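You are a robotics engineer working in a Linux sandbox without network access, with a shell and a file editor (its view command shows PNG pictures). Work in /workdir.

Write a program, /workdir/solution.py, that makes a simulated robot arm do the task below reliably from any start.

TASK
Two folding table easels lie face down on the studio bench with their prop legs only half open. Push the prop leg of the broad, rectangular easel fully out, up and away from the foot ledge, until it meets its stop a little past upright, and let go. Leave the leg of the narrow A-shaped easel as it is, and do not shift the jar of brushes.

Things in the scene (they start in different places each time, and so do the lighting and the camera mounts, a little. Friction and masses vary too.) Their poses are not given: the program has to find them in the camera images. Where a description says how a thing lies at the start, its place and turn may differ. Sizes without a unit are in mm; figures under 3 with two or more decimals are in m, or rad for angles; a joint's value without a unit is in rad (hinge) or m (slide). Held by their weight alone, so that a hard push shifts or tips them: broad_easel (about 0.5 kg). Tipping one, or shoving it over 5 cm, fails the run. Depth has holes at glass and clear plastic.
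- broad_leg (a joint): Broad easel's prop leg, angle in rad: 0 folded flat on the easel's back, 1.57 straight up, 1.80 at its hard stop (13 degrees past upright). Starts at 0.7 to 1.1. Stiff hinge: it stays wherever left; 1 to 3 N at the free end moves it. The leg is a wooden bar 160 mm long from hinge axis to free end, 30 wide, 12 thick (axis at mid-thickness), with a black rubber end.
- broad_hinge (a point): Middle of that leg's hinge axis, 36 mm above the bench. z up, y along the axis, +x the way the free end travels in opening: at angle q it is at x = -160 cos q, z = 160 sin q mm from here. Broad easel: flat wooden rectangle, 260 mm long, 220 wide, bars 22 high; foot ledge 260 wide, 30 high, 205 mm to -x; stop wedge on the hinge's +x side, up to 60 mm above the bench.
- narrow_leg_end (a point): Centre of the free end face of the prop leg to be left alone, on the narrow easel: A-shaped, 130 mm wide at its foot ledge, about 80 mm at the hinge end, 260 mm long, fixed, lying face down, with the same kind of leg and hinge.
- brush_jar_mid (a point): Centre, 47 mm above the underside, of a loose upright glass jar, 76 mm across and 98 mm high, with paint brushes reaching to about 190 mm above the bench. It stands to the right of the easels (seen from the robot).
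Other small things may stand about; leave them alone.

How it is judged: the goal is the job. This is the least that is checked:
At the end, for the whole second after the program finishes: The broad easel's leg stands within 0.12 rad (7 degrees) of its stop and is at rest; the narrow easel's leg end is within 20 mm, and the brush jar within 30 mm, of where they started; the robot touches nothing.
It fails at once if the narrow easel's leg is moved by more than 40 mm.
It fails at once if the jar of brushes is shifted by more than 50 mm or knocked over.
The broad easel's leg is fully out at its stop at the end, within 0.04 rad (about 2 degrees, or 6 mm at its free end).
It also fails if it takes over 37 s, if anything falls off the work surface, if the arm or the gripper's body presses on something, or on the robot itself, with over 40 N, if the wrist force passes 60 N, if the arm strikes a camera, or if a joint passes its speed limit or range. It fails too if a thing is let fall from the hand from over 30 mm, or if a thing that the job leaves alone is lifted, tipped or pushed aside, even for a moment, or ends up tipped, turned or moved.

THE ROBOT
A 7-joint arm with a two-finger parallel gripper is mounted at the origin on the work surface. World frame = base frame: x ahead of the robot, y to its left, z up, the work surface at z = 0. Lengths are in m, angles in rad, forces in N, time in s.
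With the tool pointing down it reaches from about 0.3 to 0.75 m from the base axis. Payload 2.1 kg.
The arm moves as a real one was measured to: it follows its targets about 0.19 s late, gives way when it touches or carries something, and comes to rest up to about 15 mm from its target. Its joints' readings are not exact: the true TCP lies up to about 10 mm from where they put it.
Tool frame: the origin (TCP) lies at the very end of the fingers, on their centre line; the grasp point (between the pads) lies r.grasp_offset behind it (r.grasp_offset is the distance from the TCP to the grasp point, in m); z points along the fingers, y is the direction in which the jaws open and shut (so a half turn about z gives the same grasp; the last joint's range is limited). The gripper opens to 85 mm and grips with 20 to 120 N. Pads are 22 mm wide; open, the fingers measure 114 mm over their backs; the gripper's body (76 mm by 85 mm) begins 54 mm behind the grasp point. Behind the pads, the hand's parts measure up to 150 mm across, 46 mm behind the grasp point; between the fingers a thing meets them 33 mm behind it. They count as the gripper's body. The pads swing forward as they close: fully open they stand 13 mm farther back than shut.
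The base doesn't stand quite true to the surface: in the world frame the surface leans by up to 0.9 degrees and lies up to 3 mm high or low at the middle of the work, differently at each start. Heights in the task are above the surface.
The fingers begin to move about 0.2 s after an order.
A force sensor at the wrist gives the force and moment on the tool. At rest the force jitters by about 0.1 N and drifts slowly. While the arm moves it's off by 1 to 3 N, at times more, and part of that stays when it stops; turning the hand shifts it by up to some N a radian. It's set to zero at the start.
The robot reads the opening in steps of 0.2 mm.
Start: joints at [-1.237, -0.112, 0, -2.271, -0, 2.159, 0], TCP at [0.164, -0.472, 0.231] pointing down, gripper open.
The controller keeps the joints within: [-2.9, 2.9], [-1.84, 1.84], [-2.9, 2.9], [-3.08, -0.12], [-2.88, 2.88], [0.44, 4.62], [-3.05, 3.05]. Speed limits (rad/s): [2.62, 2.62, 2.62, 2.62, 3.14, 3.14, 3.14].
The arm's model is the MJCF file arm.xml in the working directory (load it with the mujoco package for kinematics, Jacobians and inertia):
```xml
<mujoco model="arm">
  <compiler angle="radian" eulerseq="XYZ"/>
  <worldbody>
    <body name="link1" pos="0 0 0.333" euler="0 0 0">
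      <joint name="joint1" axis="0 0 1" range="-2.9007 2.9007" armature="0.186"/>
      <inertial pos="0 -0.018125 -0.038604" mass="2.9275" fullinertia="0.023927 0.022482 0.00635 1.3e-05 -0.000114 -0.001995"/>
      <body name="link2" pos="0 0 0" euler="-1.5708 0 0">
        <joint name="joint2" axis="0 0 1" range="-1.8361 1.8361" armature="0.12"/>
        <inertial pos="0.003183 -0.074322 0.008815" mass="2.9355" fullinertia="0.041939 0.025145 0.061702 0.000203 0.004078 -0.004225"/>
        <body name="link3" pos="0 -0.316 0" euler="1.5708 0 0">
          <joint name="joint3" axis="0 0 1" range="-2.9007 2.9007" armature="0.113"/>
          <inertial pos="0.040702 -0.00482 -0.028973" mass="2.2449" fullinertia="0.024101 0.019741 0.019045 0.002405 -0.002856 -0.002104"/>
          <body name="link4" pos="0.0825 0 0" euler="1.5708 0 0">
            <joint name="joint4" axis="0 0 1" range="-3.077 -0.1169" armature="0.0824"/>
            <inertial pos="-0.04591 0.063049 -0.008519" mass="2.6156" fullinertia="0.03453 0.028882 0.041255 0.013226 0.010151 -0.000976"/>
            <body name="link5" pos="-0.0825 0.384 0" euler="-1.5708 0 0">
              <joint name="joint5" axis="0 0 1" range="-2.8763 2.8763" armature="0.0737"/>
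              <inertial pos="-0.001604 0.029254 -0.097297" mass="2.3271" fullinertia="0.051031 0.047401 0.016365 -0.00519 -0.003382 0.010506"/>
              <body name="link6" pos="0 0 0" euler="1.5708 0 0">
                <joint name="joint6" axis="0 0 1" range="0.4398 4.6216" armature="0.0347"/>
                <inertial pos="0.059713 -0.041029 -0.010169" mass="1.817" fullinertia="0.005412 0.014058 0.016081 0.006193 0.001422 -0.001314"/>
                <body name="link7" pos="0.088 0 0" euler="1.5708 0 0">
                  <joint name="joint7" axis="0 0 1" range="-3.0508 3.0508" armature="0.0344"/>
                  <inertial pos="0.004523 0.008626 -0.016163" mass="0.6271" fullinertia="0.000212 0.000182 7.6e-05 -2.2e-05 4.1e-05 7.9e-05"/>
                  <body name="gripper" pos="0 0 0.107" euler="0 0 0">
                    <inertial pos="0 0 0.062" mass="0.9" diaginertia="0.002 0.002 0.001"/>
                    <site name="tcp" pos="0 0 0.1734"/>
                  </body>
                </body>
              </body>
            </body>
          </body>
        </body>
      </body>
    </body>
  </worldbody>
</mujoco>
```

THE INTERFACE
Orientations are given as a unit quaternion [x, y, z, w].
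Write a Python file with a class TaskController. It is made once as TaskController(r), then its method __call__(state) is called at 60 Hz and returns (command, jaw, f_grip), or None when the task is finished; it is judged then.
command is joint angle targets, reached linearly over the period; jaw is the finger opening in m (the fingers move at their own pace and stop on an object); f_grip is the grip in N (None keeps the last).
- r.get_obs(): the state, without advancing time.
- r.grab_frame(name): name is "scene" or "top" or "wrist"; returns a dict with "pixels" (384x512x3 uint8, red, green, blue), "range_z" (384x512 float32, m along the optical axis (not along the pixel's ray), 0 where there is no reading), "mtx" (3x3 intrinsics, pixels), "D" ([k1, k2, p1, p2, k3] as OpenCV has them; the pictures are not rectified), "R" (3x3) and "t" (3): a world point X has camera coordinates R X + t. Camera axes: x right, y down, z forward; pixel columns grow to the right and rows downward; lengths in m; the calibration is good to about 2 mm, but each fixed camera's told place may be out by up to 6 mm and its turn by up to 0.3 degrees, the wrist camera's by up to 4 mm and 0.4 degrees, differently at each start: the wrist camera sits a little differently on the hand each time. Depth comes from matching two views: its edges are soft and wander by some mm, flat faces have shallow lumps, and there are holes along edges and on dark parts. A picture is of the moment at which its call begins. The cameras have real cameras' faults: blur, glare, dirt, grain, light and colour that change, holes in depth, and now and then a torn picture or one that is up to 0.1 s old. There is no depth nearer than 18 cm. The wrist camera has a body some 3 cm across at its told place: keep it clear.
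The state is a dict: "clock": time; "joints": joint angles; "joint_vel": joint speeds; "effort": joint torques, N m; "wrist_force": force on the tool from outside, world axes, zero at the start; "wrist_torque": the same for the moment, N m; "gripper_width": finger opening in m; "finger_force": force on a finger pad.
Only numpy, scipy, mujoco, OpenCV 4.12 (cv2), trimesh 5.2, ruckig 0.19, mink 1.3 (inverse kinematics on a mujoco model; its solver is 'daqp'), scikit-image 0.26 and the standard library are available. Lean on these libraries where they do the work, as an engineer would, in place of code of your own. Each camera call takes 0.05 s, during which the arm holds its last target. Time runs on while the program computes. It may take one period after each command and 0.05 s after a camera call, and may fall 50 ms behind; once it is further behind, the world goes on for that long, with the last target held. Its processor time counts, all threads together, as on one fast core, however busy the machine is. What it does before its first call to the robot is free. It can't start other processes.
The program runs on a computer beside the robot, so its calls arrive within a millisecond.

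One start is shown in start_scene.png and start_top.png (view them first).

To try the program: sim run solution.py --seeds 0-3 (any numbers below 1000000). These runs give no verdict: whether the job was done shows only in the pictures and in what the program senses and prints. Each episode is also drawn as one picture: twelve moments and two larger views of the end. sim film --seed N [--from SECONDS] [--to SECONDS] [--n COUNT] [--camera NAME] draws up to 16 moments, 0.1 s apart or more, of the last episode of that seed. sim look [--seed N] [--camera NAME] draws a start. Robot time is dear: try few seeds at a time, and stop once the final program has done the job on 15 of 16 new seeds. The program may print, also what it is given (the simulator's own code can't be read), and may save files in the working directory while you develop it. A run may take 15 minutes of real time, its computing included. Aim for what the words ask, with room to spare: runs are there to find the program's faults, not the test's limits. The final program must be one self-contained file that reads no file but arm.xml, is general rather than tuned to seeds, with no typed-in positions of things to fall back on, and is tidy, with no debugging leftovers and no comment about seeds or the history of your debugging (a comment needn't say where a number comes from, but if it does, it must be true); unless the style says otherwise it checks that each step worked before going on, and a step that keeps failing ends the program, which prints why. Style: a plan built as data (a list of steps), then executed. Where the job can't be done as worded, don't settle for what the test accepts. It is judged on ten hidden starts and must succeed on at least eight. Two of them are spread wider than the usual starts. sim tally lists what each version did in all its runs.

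View /workdir/start_scene.png

View /workdir/start_top.png

```bash
cd /workdir; ls -la; sim --help; sim run --help; sim look --help; nproc
```

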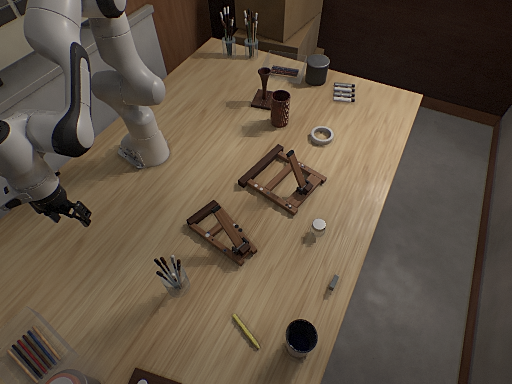

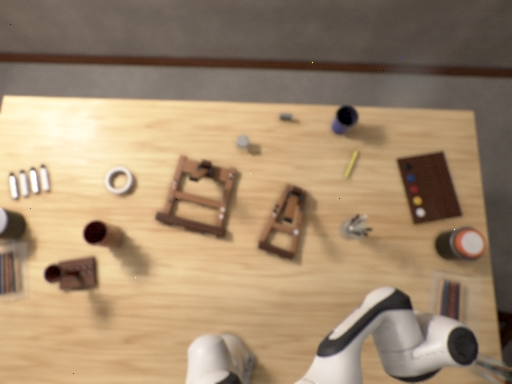

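```text
total 532
drwxr-xr-x  3 agent agent   4096 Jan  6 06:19 .
drwxr-xr-x 23 root  root    4096 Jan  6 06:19 ..
-rw-r--r--  1 agent agent   2519 Jan  1  1970 arm.xml
drwxr-xr-x  2 agent agent   4096 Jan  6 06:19 pics
-rw-r--r--  1 agent agent 290066 Jan  1  1970 start_scene.png
-rw-r--r--  1 agent agent 233847 Jan  1  1970 start_top.png
usage: sim [-h] {run,look,film,tally} ...

positional arguments:
  {run,look,film,tally}

options:
  -h, --help            show this help message and exit
usage: sim run [-h] [--seeds SEEDS] [--film] program

positional arguments:
  program

options:
  -h, --help     show this help message and exit
  --seeds SEEDS
  --film
usage: sim look [-h] [--seed SEED] [--camera CAMERA]

options:
  -h, --help       show this help message and exit
  --seed SEED
  --camera CAMERA
4
```

```bash
cd /workdir; for s in 1 2 3 4 5 6; do sim look --seed $s --camera top; done; sim look --seed 1 --camera wrist; ls pics; sim tally
```

```text
picture: /workdir/pics/look_1.png
picture: /workdir/pics/look_2.png
picture: /workdir/pics/look_3.png
picture: /workdir/pics/look_4.png
picture: /workdir/pics/look_5.png
picture: /workdir/pics/look_6.png
picture: /workdir/pics/look_7.png
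look_1.png
look_2.png
look_3.png
look_4.png
look_5.png
look_6.png
look_7.png
no runs yet
```

```bash
cd /workdir; python3 -c "
import cv2,numpy as np
I=[cv2.imread(f'pics/look_{i}.png') for i in range(1,8)]
print([i.shape for i in I])
cv2.imwrite('m.png',np.vstack([np.hstack(I[:3]),np.hstack(I[3:6])]))"
```

View /workdir/m.png

View /workdir/pics/look_7.png

```text
[(384, 512, 3), (384, 512, 3), (384, 512, 3), (384, 512, 3), (384, 512, 3), (384, 512, 3), (384, 512, 3)]
```

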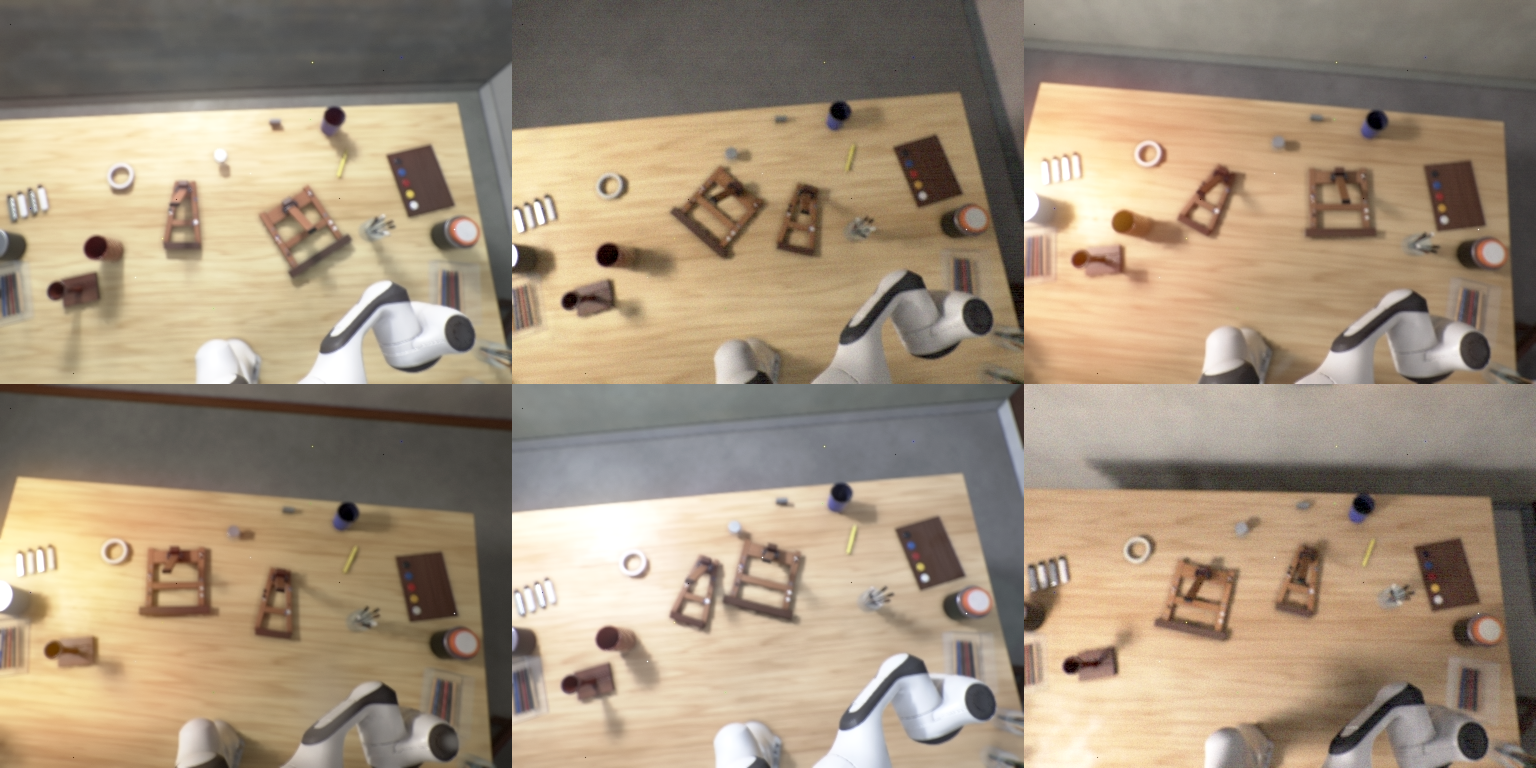

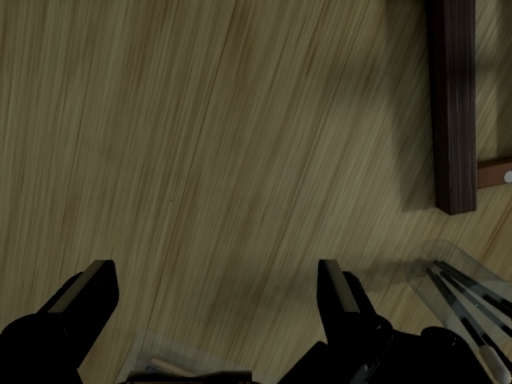

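```bash
cd /workdir; mkdir -p data; cat > cap.py <<'E'
import pickle,glob,numpy as np
class TaskController:
    def __init__(s,r): s.r=r
    def __call__(s,st):
        d={n:s.r.grab_frame(n) for n in('top','scene','wrist')}
        d['top2']=s.r.grab_frame('top'); d['scene2']=s.r.grab_frame('scene')
        d['st']=st; print(s.r.grasp_offset,st)
        pickle.dump(d,open('data/start%d.pkl'%len(glob.glob('data/start*')),'wb'))
        return None
E
for s in 1 2 5 6; do sim run cap.py --seeds $s; done; ls data
```

```text
seed 1: ran (1.55 s)
  peaks (forces smoothed over 0.04 s; joint_speed as a share of its limit): {'wrist_N': 0.05, 'joint_speed': 0.0}
  printed:
    0.0187 {'clock': 0.0, 'joints': array([-1.23699711e+00, -1.11578582e-01,  3.38533103e-06, -2.27100076e+00,
            5.11776392e-06,  2.15915305e+00, -7.38927752e-06]), 'joint_vel': array([-7.39361686e-04, -6.80439849e-04,  8.09407283e-04,  2.71693442e-04,
            3.43382482e-04,  8.26054122e-04,  2.21894894e-05]), 'effort': array([  0.28412084, -26.56870877,   0.30766043,  22.92781551,
             0.71187117,   2.39628483,   0.0579872 ]), 'wrist_force': array([0., 0., 0.]), 'wrist_torque': array([ 0.00342838, -0.00784399,  0.00232072]), 'finger_force': 0.0, 'gripper_width': 0.08532300000000001}
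1 run
seed 2: ran (1.55 s)
  peaks (forces smoothed over 0.04 s; joint_speed as a share of its limit): {'wrist_N': 0.05, 'joint_speed': 0.0}
  printed:
    0.0187 {'clock': 0.0, 'joints': array([-1.23697298e+00, -1.11571767e-01,  1.48345524e-05, -2.27098014e+00,
           -1.43690495e-05,  2.15916726e+00,  4.48764930e-06]), 'joint_vel': array([ 5.70283547e-04, -6.78154025e-05,  6.05388847e-04, -8.05848578e-04,
            5.29072677e-04, -5.67725039e-05, -1.14057025e-03]), 'effort': array([-2.05502742e-01, -2.64706000e+01, -2.99641658e-01,  2.29171137e+01,
            6.76232974e-01,  2.39312674e+00,  2.95451411e-03]), 'wrist_force': array([0., 0., 0.]), 'wrist_torque': array([ 0.00086343,  0.00450455, -0.00245335]), 'finger_force': 0.0, 'gripper_width': 0.08532300000000001}
1 run
seed 5: ran (1.55 s)
  peaks (forces smoothed over 0.04 s; joint_speed as a share of its limit): {'wrist_N': 0.05, 'joint_speed': 0.0}
  printed:
    0.0187 {'clock': 0.0, 'joints': array([-1.23698876e+00, -1.11585348e-01,  5.13802527e-06, -2.27100551e+00,
            1.20693520e-05,  2.15911890e+00, -3.39892356e-05]), 'joint_vel': array([-3.72448274e-04, -8.93705717e-04,  4.47524895e-04,  1.28417938e-05,
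            4.03618146e-04, -1.15296686e-03, -2.56542964e-04]), 'effort': array([ -0.11540694, -26.43943952,  -0.18994111,  22.87483082,
             0.64414131,   2.38701164,   0.07988737]), 'wrist_force': array([0., 0., 0.]), 'wrist_torque': array([-0.00076141,  0.00203806,  0.00326703]), 'finger_force': 0.0, 'gripper_width': 0.08532300000000001}
1 run
seed 6: ran (1.55 s)
  peaks (forces smoothed over 0.04 s; joint_speed as a share of its limit): {'wrist_N': 0.04, 'joint_speed': 0.0}
  printed:
    0.0187 {'clock': 0.0, 'joints': array([-1.23701631e+00, -1.11596422e-01,  4.68417235e-06, -2.27099193e+00,
           -2.04993775e-05,  2.15916371e+00, -3.33375076e-06]), 'joint_vel': array([ 1.36420590e-04, -8.34387768e-04, -5.01846826e-04,  1.36434023e-05,
            1.04552723e-04, -9.57548448e-06,  5.41636956e-04]), 'effort': array([ 2.63110942e-01, -2.65030894e+01,  2.01431197e-01,  2.28997119e+01,
            6.23028558e-01,  2.41228490e+00,  2.17591064e-02]), 'wrist_force': array([0., 0., 0.]), 'wrist_torque': array([0.0039637 , 0.00144243, 0.00183839]), 'finger_force': 0.0, 'gripper_width': 0.08532300000000001}
1 run
start0.pkl
start1.pkl
start2.pkl
start3.pkl
```

```bash
cd /workdir; cat > viz.py <<'E'
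import pickle,numpy as np,cv2
np.set_printoptions(precision=4,suppress=True)
def cloud(f):
    z=f['range_z'];v,u=np.mgrid[:384,:512]
    n=cv2.undistortPoints(np.stack([u,v],-1).reshape(-1,1,2).astype(np.float64),np.array(f['mtx']),np.array(f['D'])).reshape(384,512,2)
    P=np.dstack([n*z[...,None],z]);return (P-f['t'])@f['R'],z>0
def hm(f,x0=.2,x1=.9,y0=-.55,y1=.55,res=.002,zmax=.2):
    P,ok=cloud(f);P=P[ok];P=P[np.argsort(P[:,2])];H=np.zeros((int((x1-x0)/res),int((y1-y0)/res),3),np.uint8)
    c=cv2.applyColorMap(np.clip((P[:,2]+.02)/zmax*255,0,255).astype(np.uint8)[:,None],cv2.COLORMAP_TURBO)[:,0]
    i=((x1-P[:,0])/res).astype(int);j=((y1-P[:,1])/res).astype(int)
    for a in(0,1):
      for b in(0,1):
        k=(i>=0)&(i<H.shape[0]-1)&(j>=0)&(j<H.shape[1]-1);H[i[k]+a,j[k]+b]=c[k]
    return H
if __name__=='__main__':
  rows=[]
  for k in range(4):
    d=pickle.load(open(f'data/start{k}.pkl','rb'))
    for n in('top','scene','wrist'):
        f=d[n];print(n,-f['R'].T@f['t'],f['R'][2],f['mtx'][0],f['D'])
    rows.append(np.hstack([hm(d['top']),hm(d['scene'])]))
  cv2.imwrite('m.png',np.vstack(rows))
  import mujoco
  m=mujoco.MjModel.from_xml_path('arm.xml');D=mujoco.MjData(m);D.qpos[:]=d['st']['joints'];mujoco.mj_forward(m,D)
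  R=D.site_xmat[0].reshape(3,3);p=D.site_xpos[0];f=d['wrist'];print(R,p,R.T@(-f['R'].T@f['t']-p),R.T@f['R'].T,sep='\n')
E
python3 viz.py
```

View /workdir/m.png

```text
top [ 0.2845 -0.075   1.2793] [ 0.224  -0.0001 -0.9746] [344.504   0.    251.3  ] [-0.0498  0.0519 -0.0003  0.0008 -0.0152]
scene [ 0.8642 -0.6844  1.0039] [-0.2931  0.5537 -0.7794] [330.0053   0.     255.5   ] [-0.  0.  0.  0.  0.]
wrist [ 0.1509 -0.3947  0.3747] [ 0.0999 -0.2884 -0.9523] [345.7387   0.     255.5   ] [-0.048  0.06   0.     0.     0.   ]
top [ 0.2766 -0.0725  1.2803] [ 0.2342 -0.0145 -0.9721] [344.504   0.    251.3  ] [-0.0498  0.0519 -0.0003  0.0008 -0.0152]
scene [ 0.8655 -0.6683  1.0258] [-0.2855  0.5213 -0.8042] [330.0053   0.     255.5   ] [-0.  0.  0.  0.  0.]
wrist [ 0.151  -0.3947  0.3747] [ 0.0999 -0.2884 -0.9523] [345.7387   0.     255.5   ] [-0.048  0.06   0.     0.     0.   ]
top [ 0.2789 -0.0806  1.2665] [ 0.2247 -0.0068 -0.9744] [344.504   0.    251.3  ] [-0.0498  0.0519 -0.0003  0.0008 -0.0152]
scene [ 0.8556 -0.6892  1.023 ] [-0.2726  0.5466 -0.7918] [330.0053   0.     255.5   ] [-0.  0.  0.  0.  0.]
wrist [ 0.151  -0.3947  0.3747] [ 0.0999 -0.2884 -0.9523] [345.7387   0.     255.5   ] [-0.048  0.06   0.     0.     0.   ]
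top [ 0.3193 -0.0936  1.2744] [ 0.2026  0.0014 -0.9793] [344.504   0.    251.3  ] [-0.0498  0.0519 -0.0003  0.0008 -0.0152]
scene [ 0.8617 -0.6723  1.0359] [-0.2874  0.5379 -0.7925] [330.0053   0.     255.5   ] [-0.  0.  0.  0.  0.]
wrist [ 0.1509 -0.3947  0.3747] [ 0.0999 -0.2884 -0.9523] [345.7387   0.     255.5   ] [-0.048  0.06   0.     0.     0.   ]
[[ 0.3276 -0.9448 -0.0001]
 [-0.9448 -0.3276  0.0002]
 [-0.0002  0.     -1.    ]]
[ 0.1638 -0.4723  0.2312]
[-0.0776 -0.0133 -0.1435]
[[-0.0002  0.9522  0.3054]
 [-1.     -0.0003  0.0001]
 [ 0.0002 -0.3054  0.9522]]
```

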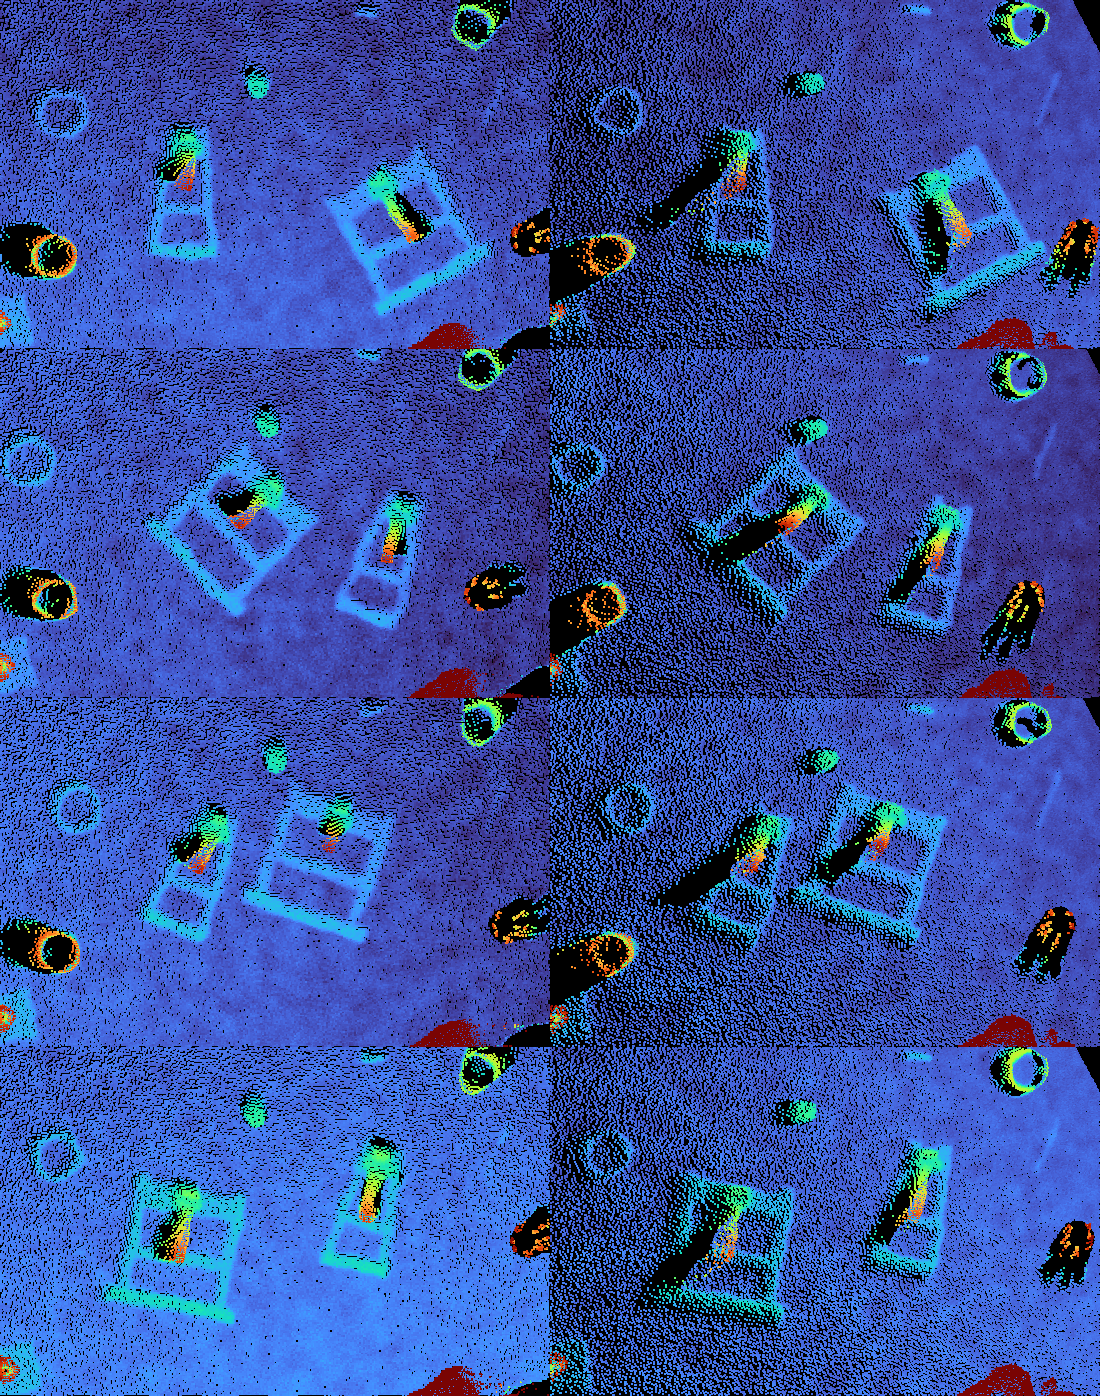

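```bash
cd /workdir; cat > base.py <<'E'
import cv2, mink, mujoco, numpy as np, ruckig
from scipy.spatial.transform import Rotation
cv2.setNumThreads(1)
DT=1/60
def rot(axis,a): return Rotation.from_euler(axis,a).as_matrix()
def cloud(f,step=1):
    z=f['range_z'][::step,::step]; v,u=np.nonzero(z>0)
    n=cv2.undistortPoints((np.stack([u,v],-1)*float(step))[:,None],np.array(f['mtx']),np.array(f['D']))[:,0]
    z=z[v,u][:,None]
    return (np.hstack([n*z,z])-f['t'])@f['R']
def plane(P):
    A=np.c_[P[:,:2],np.ones(len(P))]; c=np.array([0,0,np.median(P[:,2])])
    for tol in(.015,.008,.004,.004):
        k=abs(A@c-P[:,2])<tol; c=np.linalg.lstsq(A[k],P[k,2],rcond=None)[0]
    return c
BARS=[(-.217,-.193,.13,0),(-.2,.045,0,0)]
def coarse(frames):
    res=.005;lo=np.array([.1,-.7]);sh=(170,280);S=np.zeros(sh);N=np.zeros(sh)
    for f in frames:
        P=cloud(f);P=P[(P[:,0]>.2)&(P[:,0]<.8)&(abs(P[:,1])<.65)]
        c=plane(P[::10]);h=P[:,2]-P[:,:2]@c[:2]-c[2]
        P=P[h<.045];h=h[h<.045];ij=tuple(((P[:,:2]-lo)/res).astype(int).T)
        np.add.at(S,ij,np.clip(h/.02,0,1)*2-1);np.add.at(N,ij,1)
    M=(S/np.maximum(N,1)).astype('f4');best=(-1e9,)
    g=np.stack(np.mgrid[-38:39,-38:39],-1)*res
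    for yaw in np.radians(np.arange(-90,90,3)):
        L=g@rot('z',yaw)[:2,:2];x=L[...,0]-.085;y=abs(L[...,1])
        bar=((abs(x+.205)<.012)&(y<.13))|((abs(y-.099)<.011)&(x>-.2)&(x<.045))|((y<.1)&((abs(x)<.015)|(abs(x+.11)<.011)))
        box=(y<.14)&(x>-.235)&(x<.06)&~bar
        T=(bar/bar.sum()-box/box.sum()).astype('f4')
        _,s,_,(j,i)=cv2.minMaxLoc(cv2.matchTemplate(M,T,cv2.TM_CCORR))
        if s>best[0]:best=(s,lo+(np.array([i,j])+38.5)*res+.085*np.array([np.cos(yaw),np.sin(yaw)]),yaw)
    return best
class Arm:
    def __init__(s):
        s.m=mujoco.MjModel.from_xml_path('arm.xml');s.c=mink.Configuration(s.m)
        s.ft=mink.FrameTask('tcp','site',1.,.3,lm_damping=1e-3);s.pt=mink.PostureTask(s.m,cost=[0,0,.01,0,0,0,0]);s.pt.set_target(np.zeros(7))
    def fk(s,q):
        s.c.update(q);T=s.c.get_transform_frame_to_world('tcp','site');return T.translation(),T.rotation().as_matrix()
    def ik(s,p,R,q,n=60):
        s.c.update(q);s.ft.set_target(mink.SE3.from_rotation_and_translation(mink.SO3.from_matrix(R),p))
        for _ in range(n):
            v=mink.solve_ik(s.c,[s.ft,s.pt],1.,'daqp',1e-6);v*=min(1,.3/max(abs(v).max(),1e-9));s.c.integrate_inplace(v,1.)
            if abs(v).max()<1e-4:break
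        return s.c.q.copy()
def tool(yaw,tilt): return rot('z',yaw)@rot('y',-tilt)@np.diag([1.,-1,-1])
def jmove(q0,q1,v=1.2,a=3):
    i=ruckig.InputParameter(7);i.current_position=list(q0);i.target_position=list(q1);i.max_velocity=[v]*7;i.max_acceleration=[a]*7;i.max_jerk=[15]*7
    t=ruckig.Trajectory(7);ruckig.Ruckig(7).calculate(i,t)
    return [np.array(t.at_time(min(x,t.duration))[0]) for x in np.arange(DT,t.duration+DT,DT)]
E
python3 -c "
from base import *
import pickle,time
for k in range(4):
    d=pickle.load(open(f'data/start{k}.pkl','rb'));t=time.time();print(coarse([d['top'],d['scene']]),time.time()-t)
"
(cat base.py; cat <<'E'
import pickle,glob
class TaskController:
    def __init__(s,r): s.r=r;s.a=Arm();s.g=s.run();s.jaw=.085;s.log=[]
    def __call__(s,st):
        s.st=st;q=next(s.g,None)
        if q is None:return None
        s.q=q;s.log.append((st,q));return q,s.jaw,20
    def go(s,p,R):
        yield from jmove(s.q,s.a.ik(p,R,s.q))
    def run(s):
        s.q=np.array(s.st['joints']);F=[s.r.grab_frame(n) for n in('top','scene')]
        sc,h,yaw=coarse(F);h=np.r_[h,0];Z=rot('z',yaw);print(sc,h,yaw)
        p,R=s.a.fk(s.q);yield from s.go(p+[0,0,.12],R);W=[]
        for x,z,t in[(-.06,.3,0),(0.02,.28,-.2),(-.1,.25,.35),(-.1,.25,.35)]:
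            yield from s.go(h+Z@[x,0,z],tool(yaw,t))
            for _ in range(50):yield s.q
            print(s.st['clock'],s.a.fk(s.st['joints'])[0]-s.a.fk(s.q)[0],s.st['joints']-s.q,s.st['wrist_force'])
            W.append(s.r.grab_frame('wrist'))
            if len(W)==3:s.jaw=0
        pickle.dump(dict(F=F,W=W,h=h,yaw=yaw,log=s.log),open('data/look%d.pkl'%len(glob.glob('data/look*')),'wb'))
E
) > exp1.py; sim run exp1.py --seeds 1
```

```text
(1.258196234703064, array([ 0.52111216, -0.215     ]), np.float64(0.5235987755982988)) 0.21140217781066895
(1.2230775356292725, array([0.60760408, 0.01739592]), np.float64(-0.7853981633974483)) 0.1891634464263916
(1.30538010597229, array([ 0.66185434, -0.12796128]), np.float64(-0.3665191429188092)) 0.19067931175231934
(1.216362714767456, array([0.58645351, 0.17920307]), np.float64(-0.15707963267948966)) 0.15333032608032227
seed 1: ran (9.46 s, 0.12 s of it while the program computed)
  peaks (forces smoothed over 0.04 s; joint_speed as a share of its limit): {'wrist_N': 2.11, 'joint_speed': 0.38}
  printed:
    1.258196234703064 [ 0.52111216 -0.215       0.        ] 0.5235987755982988
    3.3917 [-0.00301302  0.00358816 -0.00154031] [-2.67979773e-03 -2.40052705e-03  6.14332751e-03 -3.99969264e-03
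     -8.22021404e-06 -1.06331707e-02  1.82750460e-02] [0.00986395 0.97005234 0.04337064]
    5.1417 [ 0.00016591  0.0042029  -0.00465401] [-0.00429731 -0.01138178  0.00321643 -0.02740529  0.01638397  0.02835817
     -0.01581374] [0.27013747 0.66892134 0.14909581]
    7.2083 [-0.00206281 -0.00276064 -0.00305951] [-0.00027161  0.01685554 -0.00323382  0.01767566 -0.0241838  -0.01920443
      0.02048004] [0.1433286  0.52266143 0.24187117]
    8.1083 [-0.00204449 -0.00277737 -0.00305427] [-0.00024583  0.01685653 -0.003252    0.01766217 -0.02415088 -0.01909151
      0.02052583] [0.20498232 0.60827603 0.13857361]
seed 1 drawn, picture: /workdir/pics/film_5_1.png
1 run
```

```bash
cd /workdir; cat > v2.py <<'E'
from base import *
import pickle,matplotlib;matplotlib.use('Agg');import matplotlib.pyplot as plt
d=pickle.load(open('data/look0.pkl','rb'))
cv2.imwrite('m.png',np.vstack([np.hstack([f['pixels'][...,::-1] for f in d['W']]),np.hstack([cv2.applyColorMap((f['range_z']*450).clip(0,255).astype('u1'),cv2.COLORMAP_TURBO) for f in d['W']])]))
fig,ax=plt.subplots(2,3,figsize=(21,13))
for k,f in enumerate(d['W'][:3]):
    P=cloud(f);c=plane(P[::10]);print(c);P[:,2]-=P[:,:2]@c[:2]+c[2];P=(P-d['h'])@rot('z',d['yaw'])
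    ax[0,k].scatter(P[:,0],P[:,1],c=P[:,2],s=1,cmap='turbo',vmin=-.005,vmax=.07);ax[0,k].axis([-.25,.1,-.16,.16]);ax[0,k].grid()
    Q=P[abs(P[:,1])<.015];ax[1,k].scatter(Q[:,0],Q[:,2],s=1);ax[1,k].axis([-.25,.1,-.02,.28]);ax[1,k].grid()
plt.tight_layout();plt.savefig('m2.png',dpi=85)
E
python3 v2.py
```

View /workdir/m.png

View /workdir/m2.png

```text
Traceback (most recent call last):
  File "/workdir/v2.py", line 2, in <module>
    import pickle,matplotlib;matplotlib.use('Agg');import matplotlib.pyplot as plt
    ^^^^^^^^^^^^^^^^^^^^^^^^
ModuleNotFoundError: No module named 'matplotlib'
```

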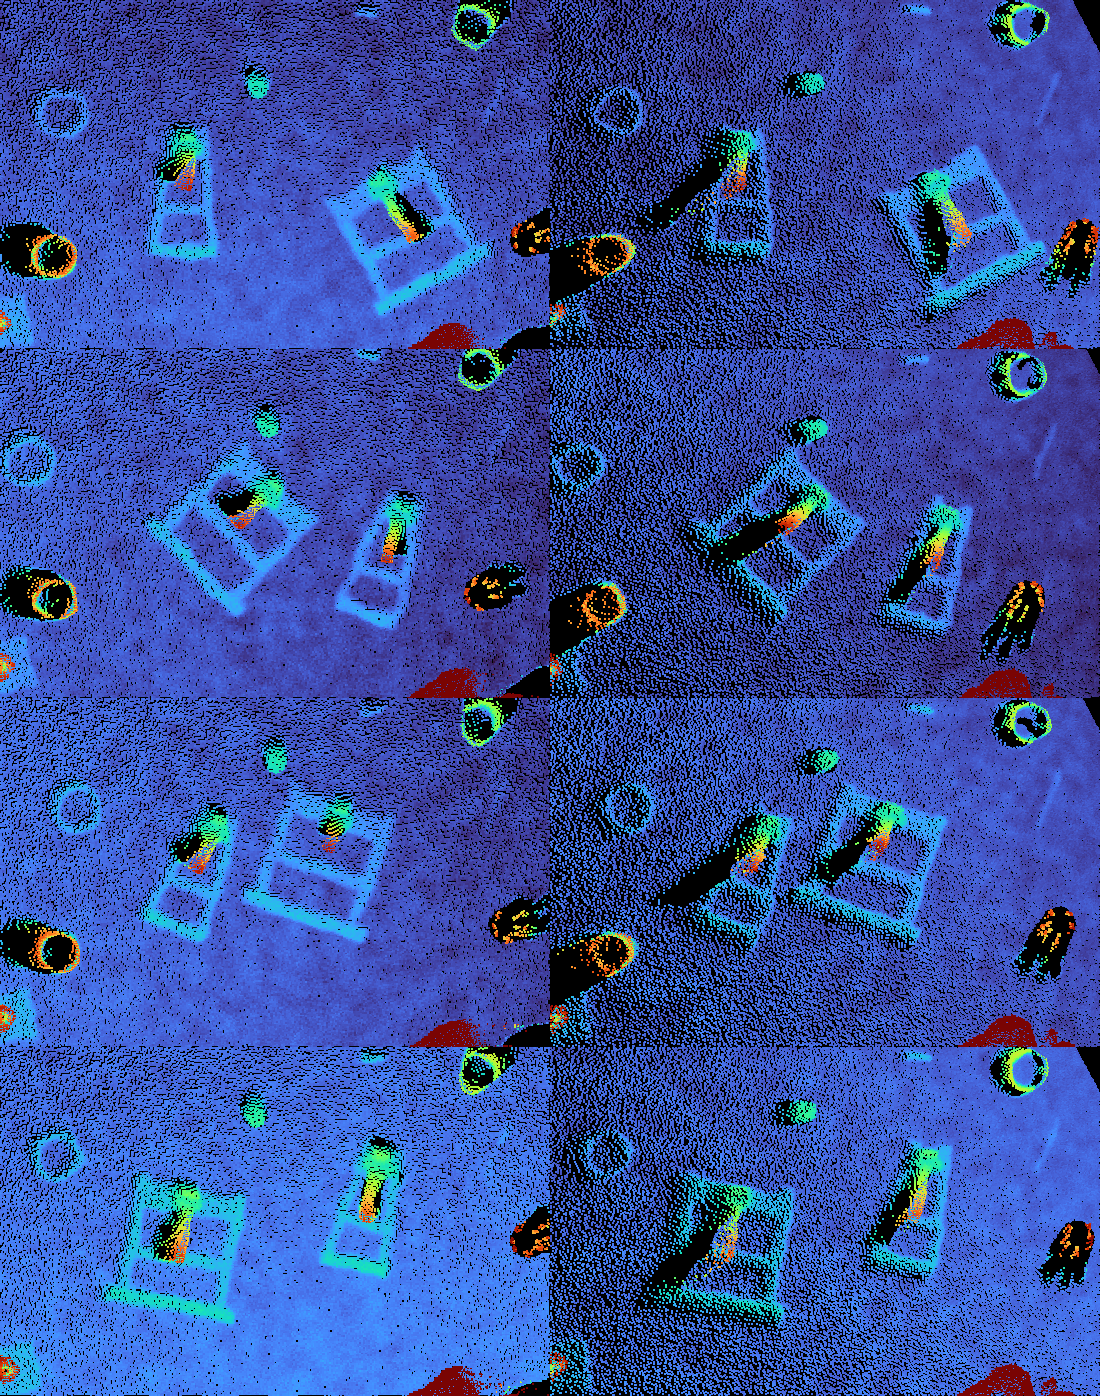

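```text
The path /workdir/m2.png does not exist. Please provide a valid path.
```

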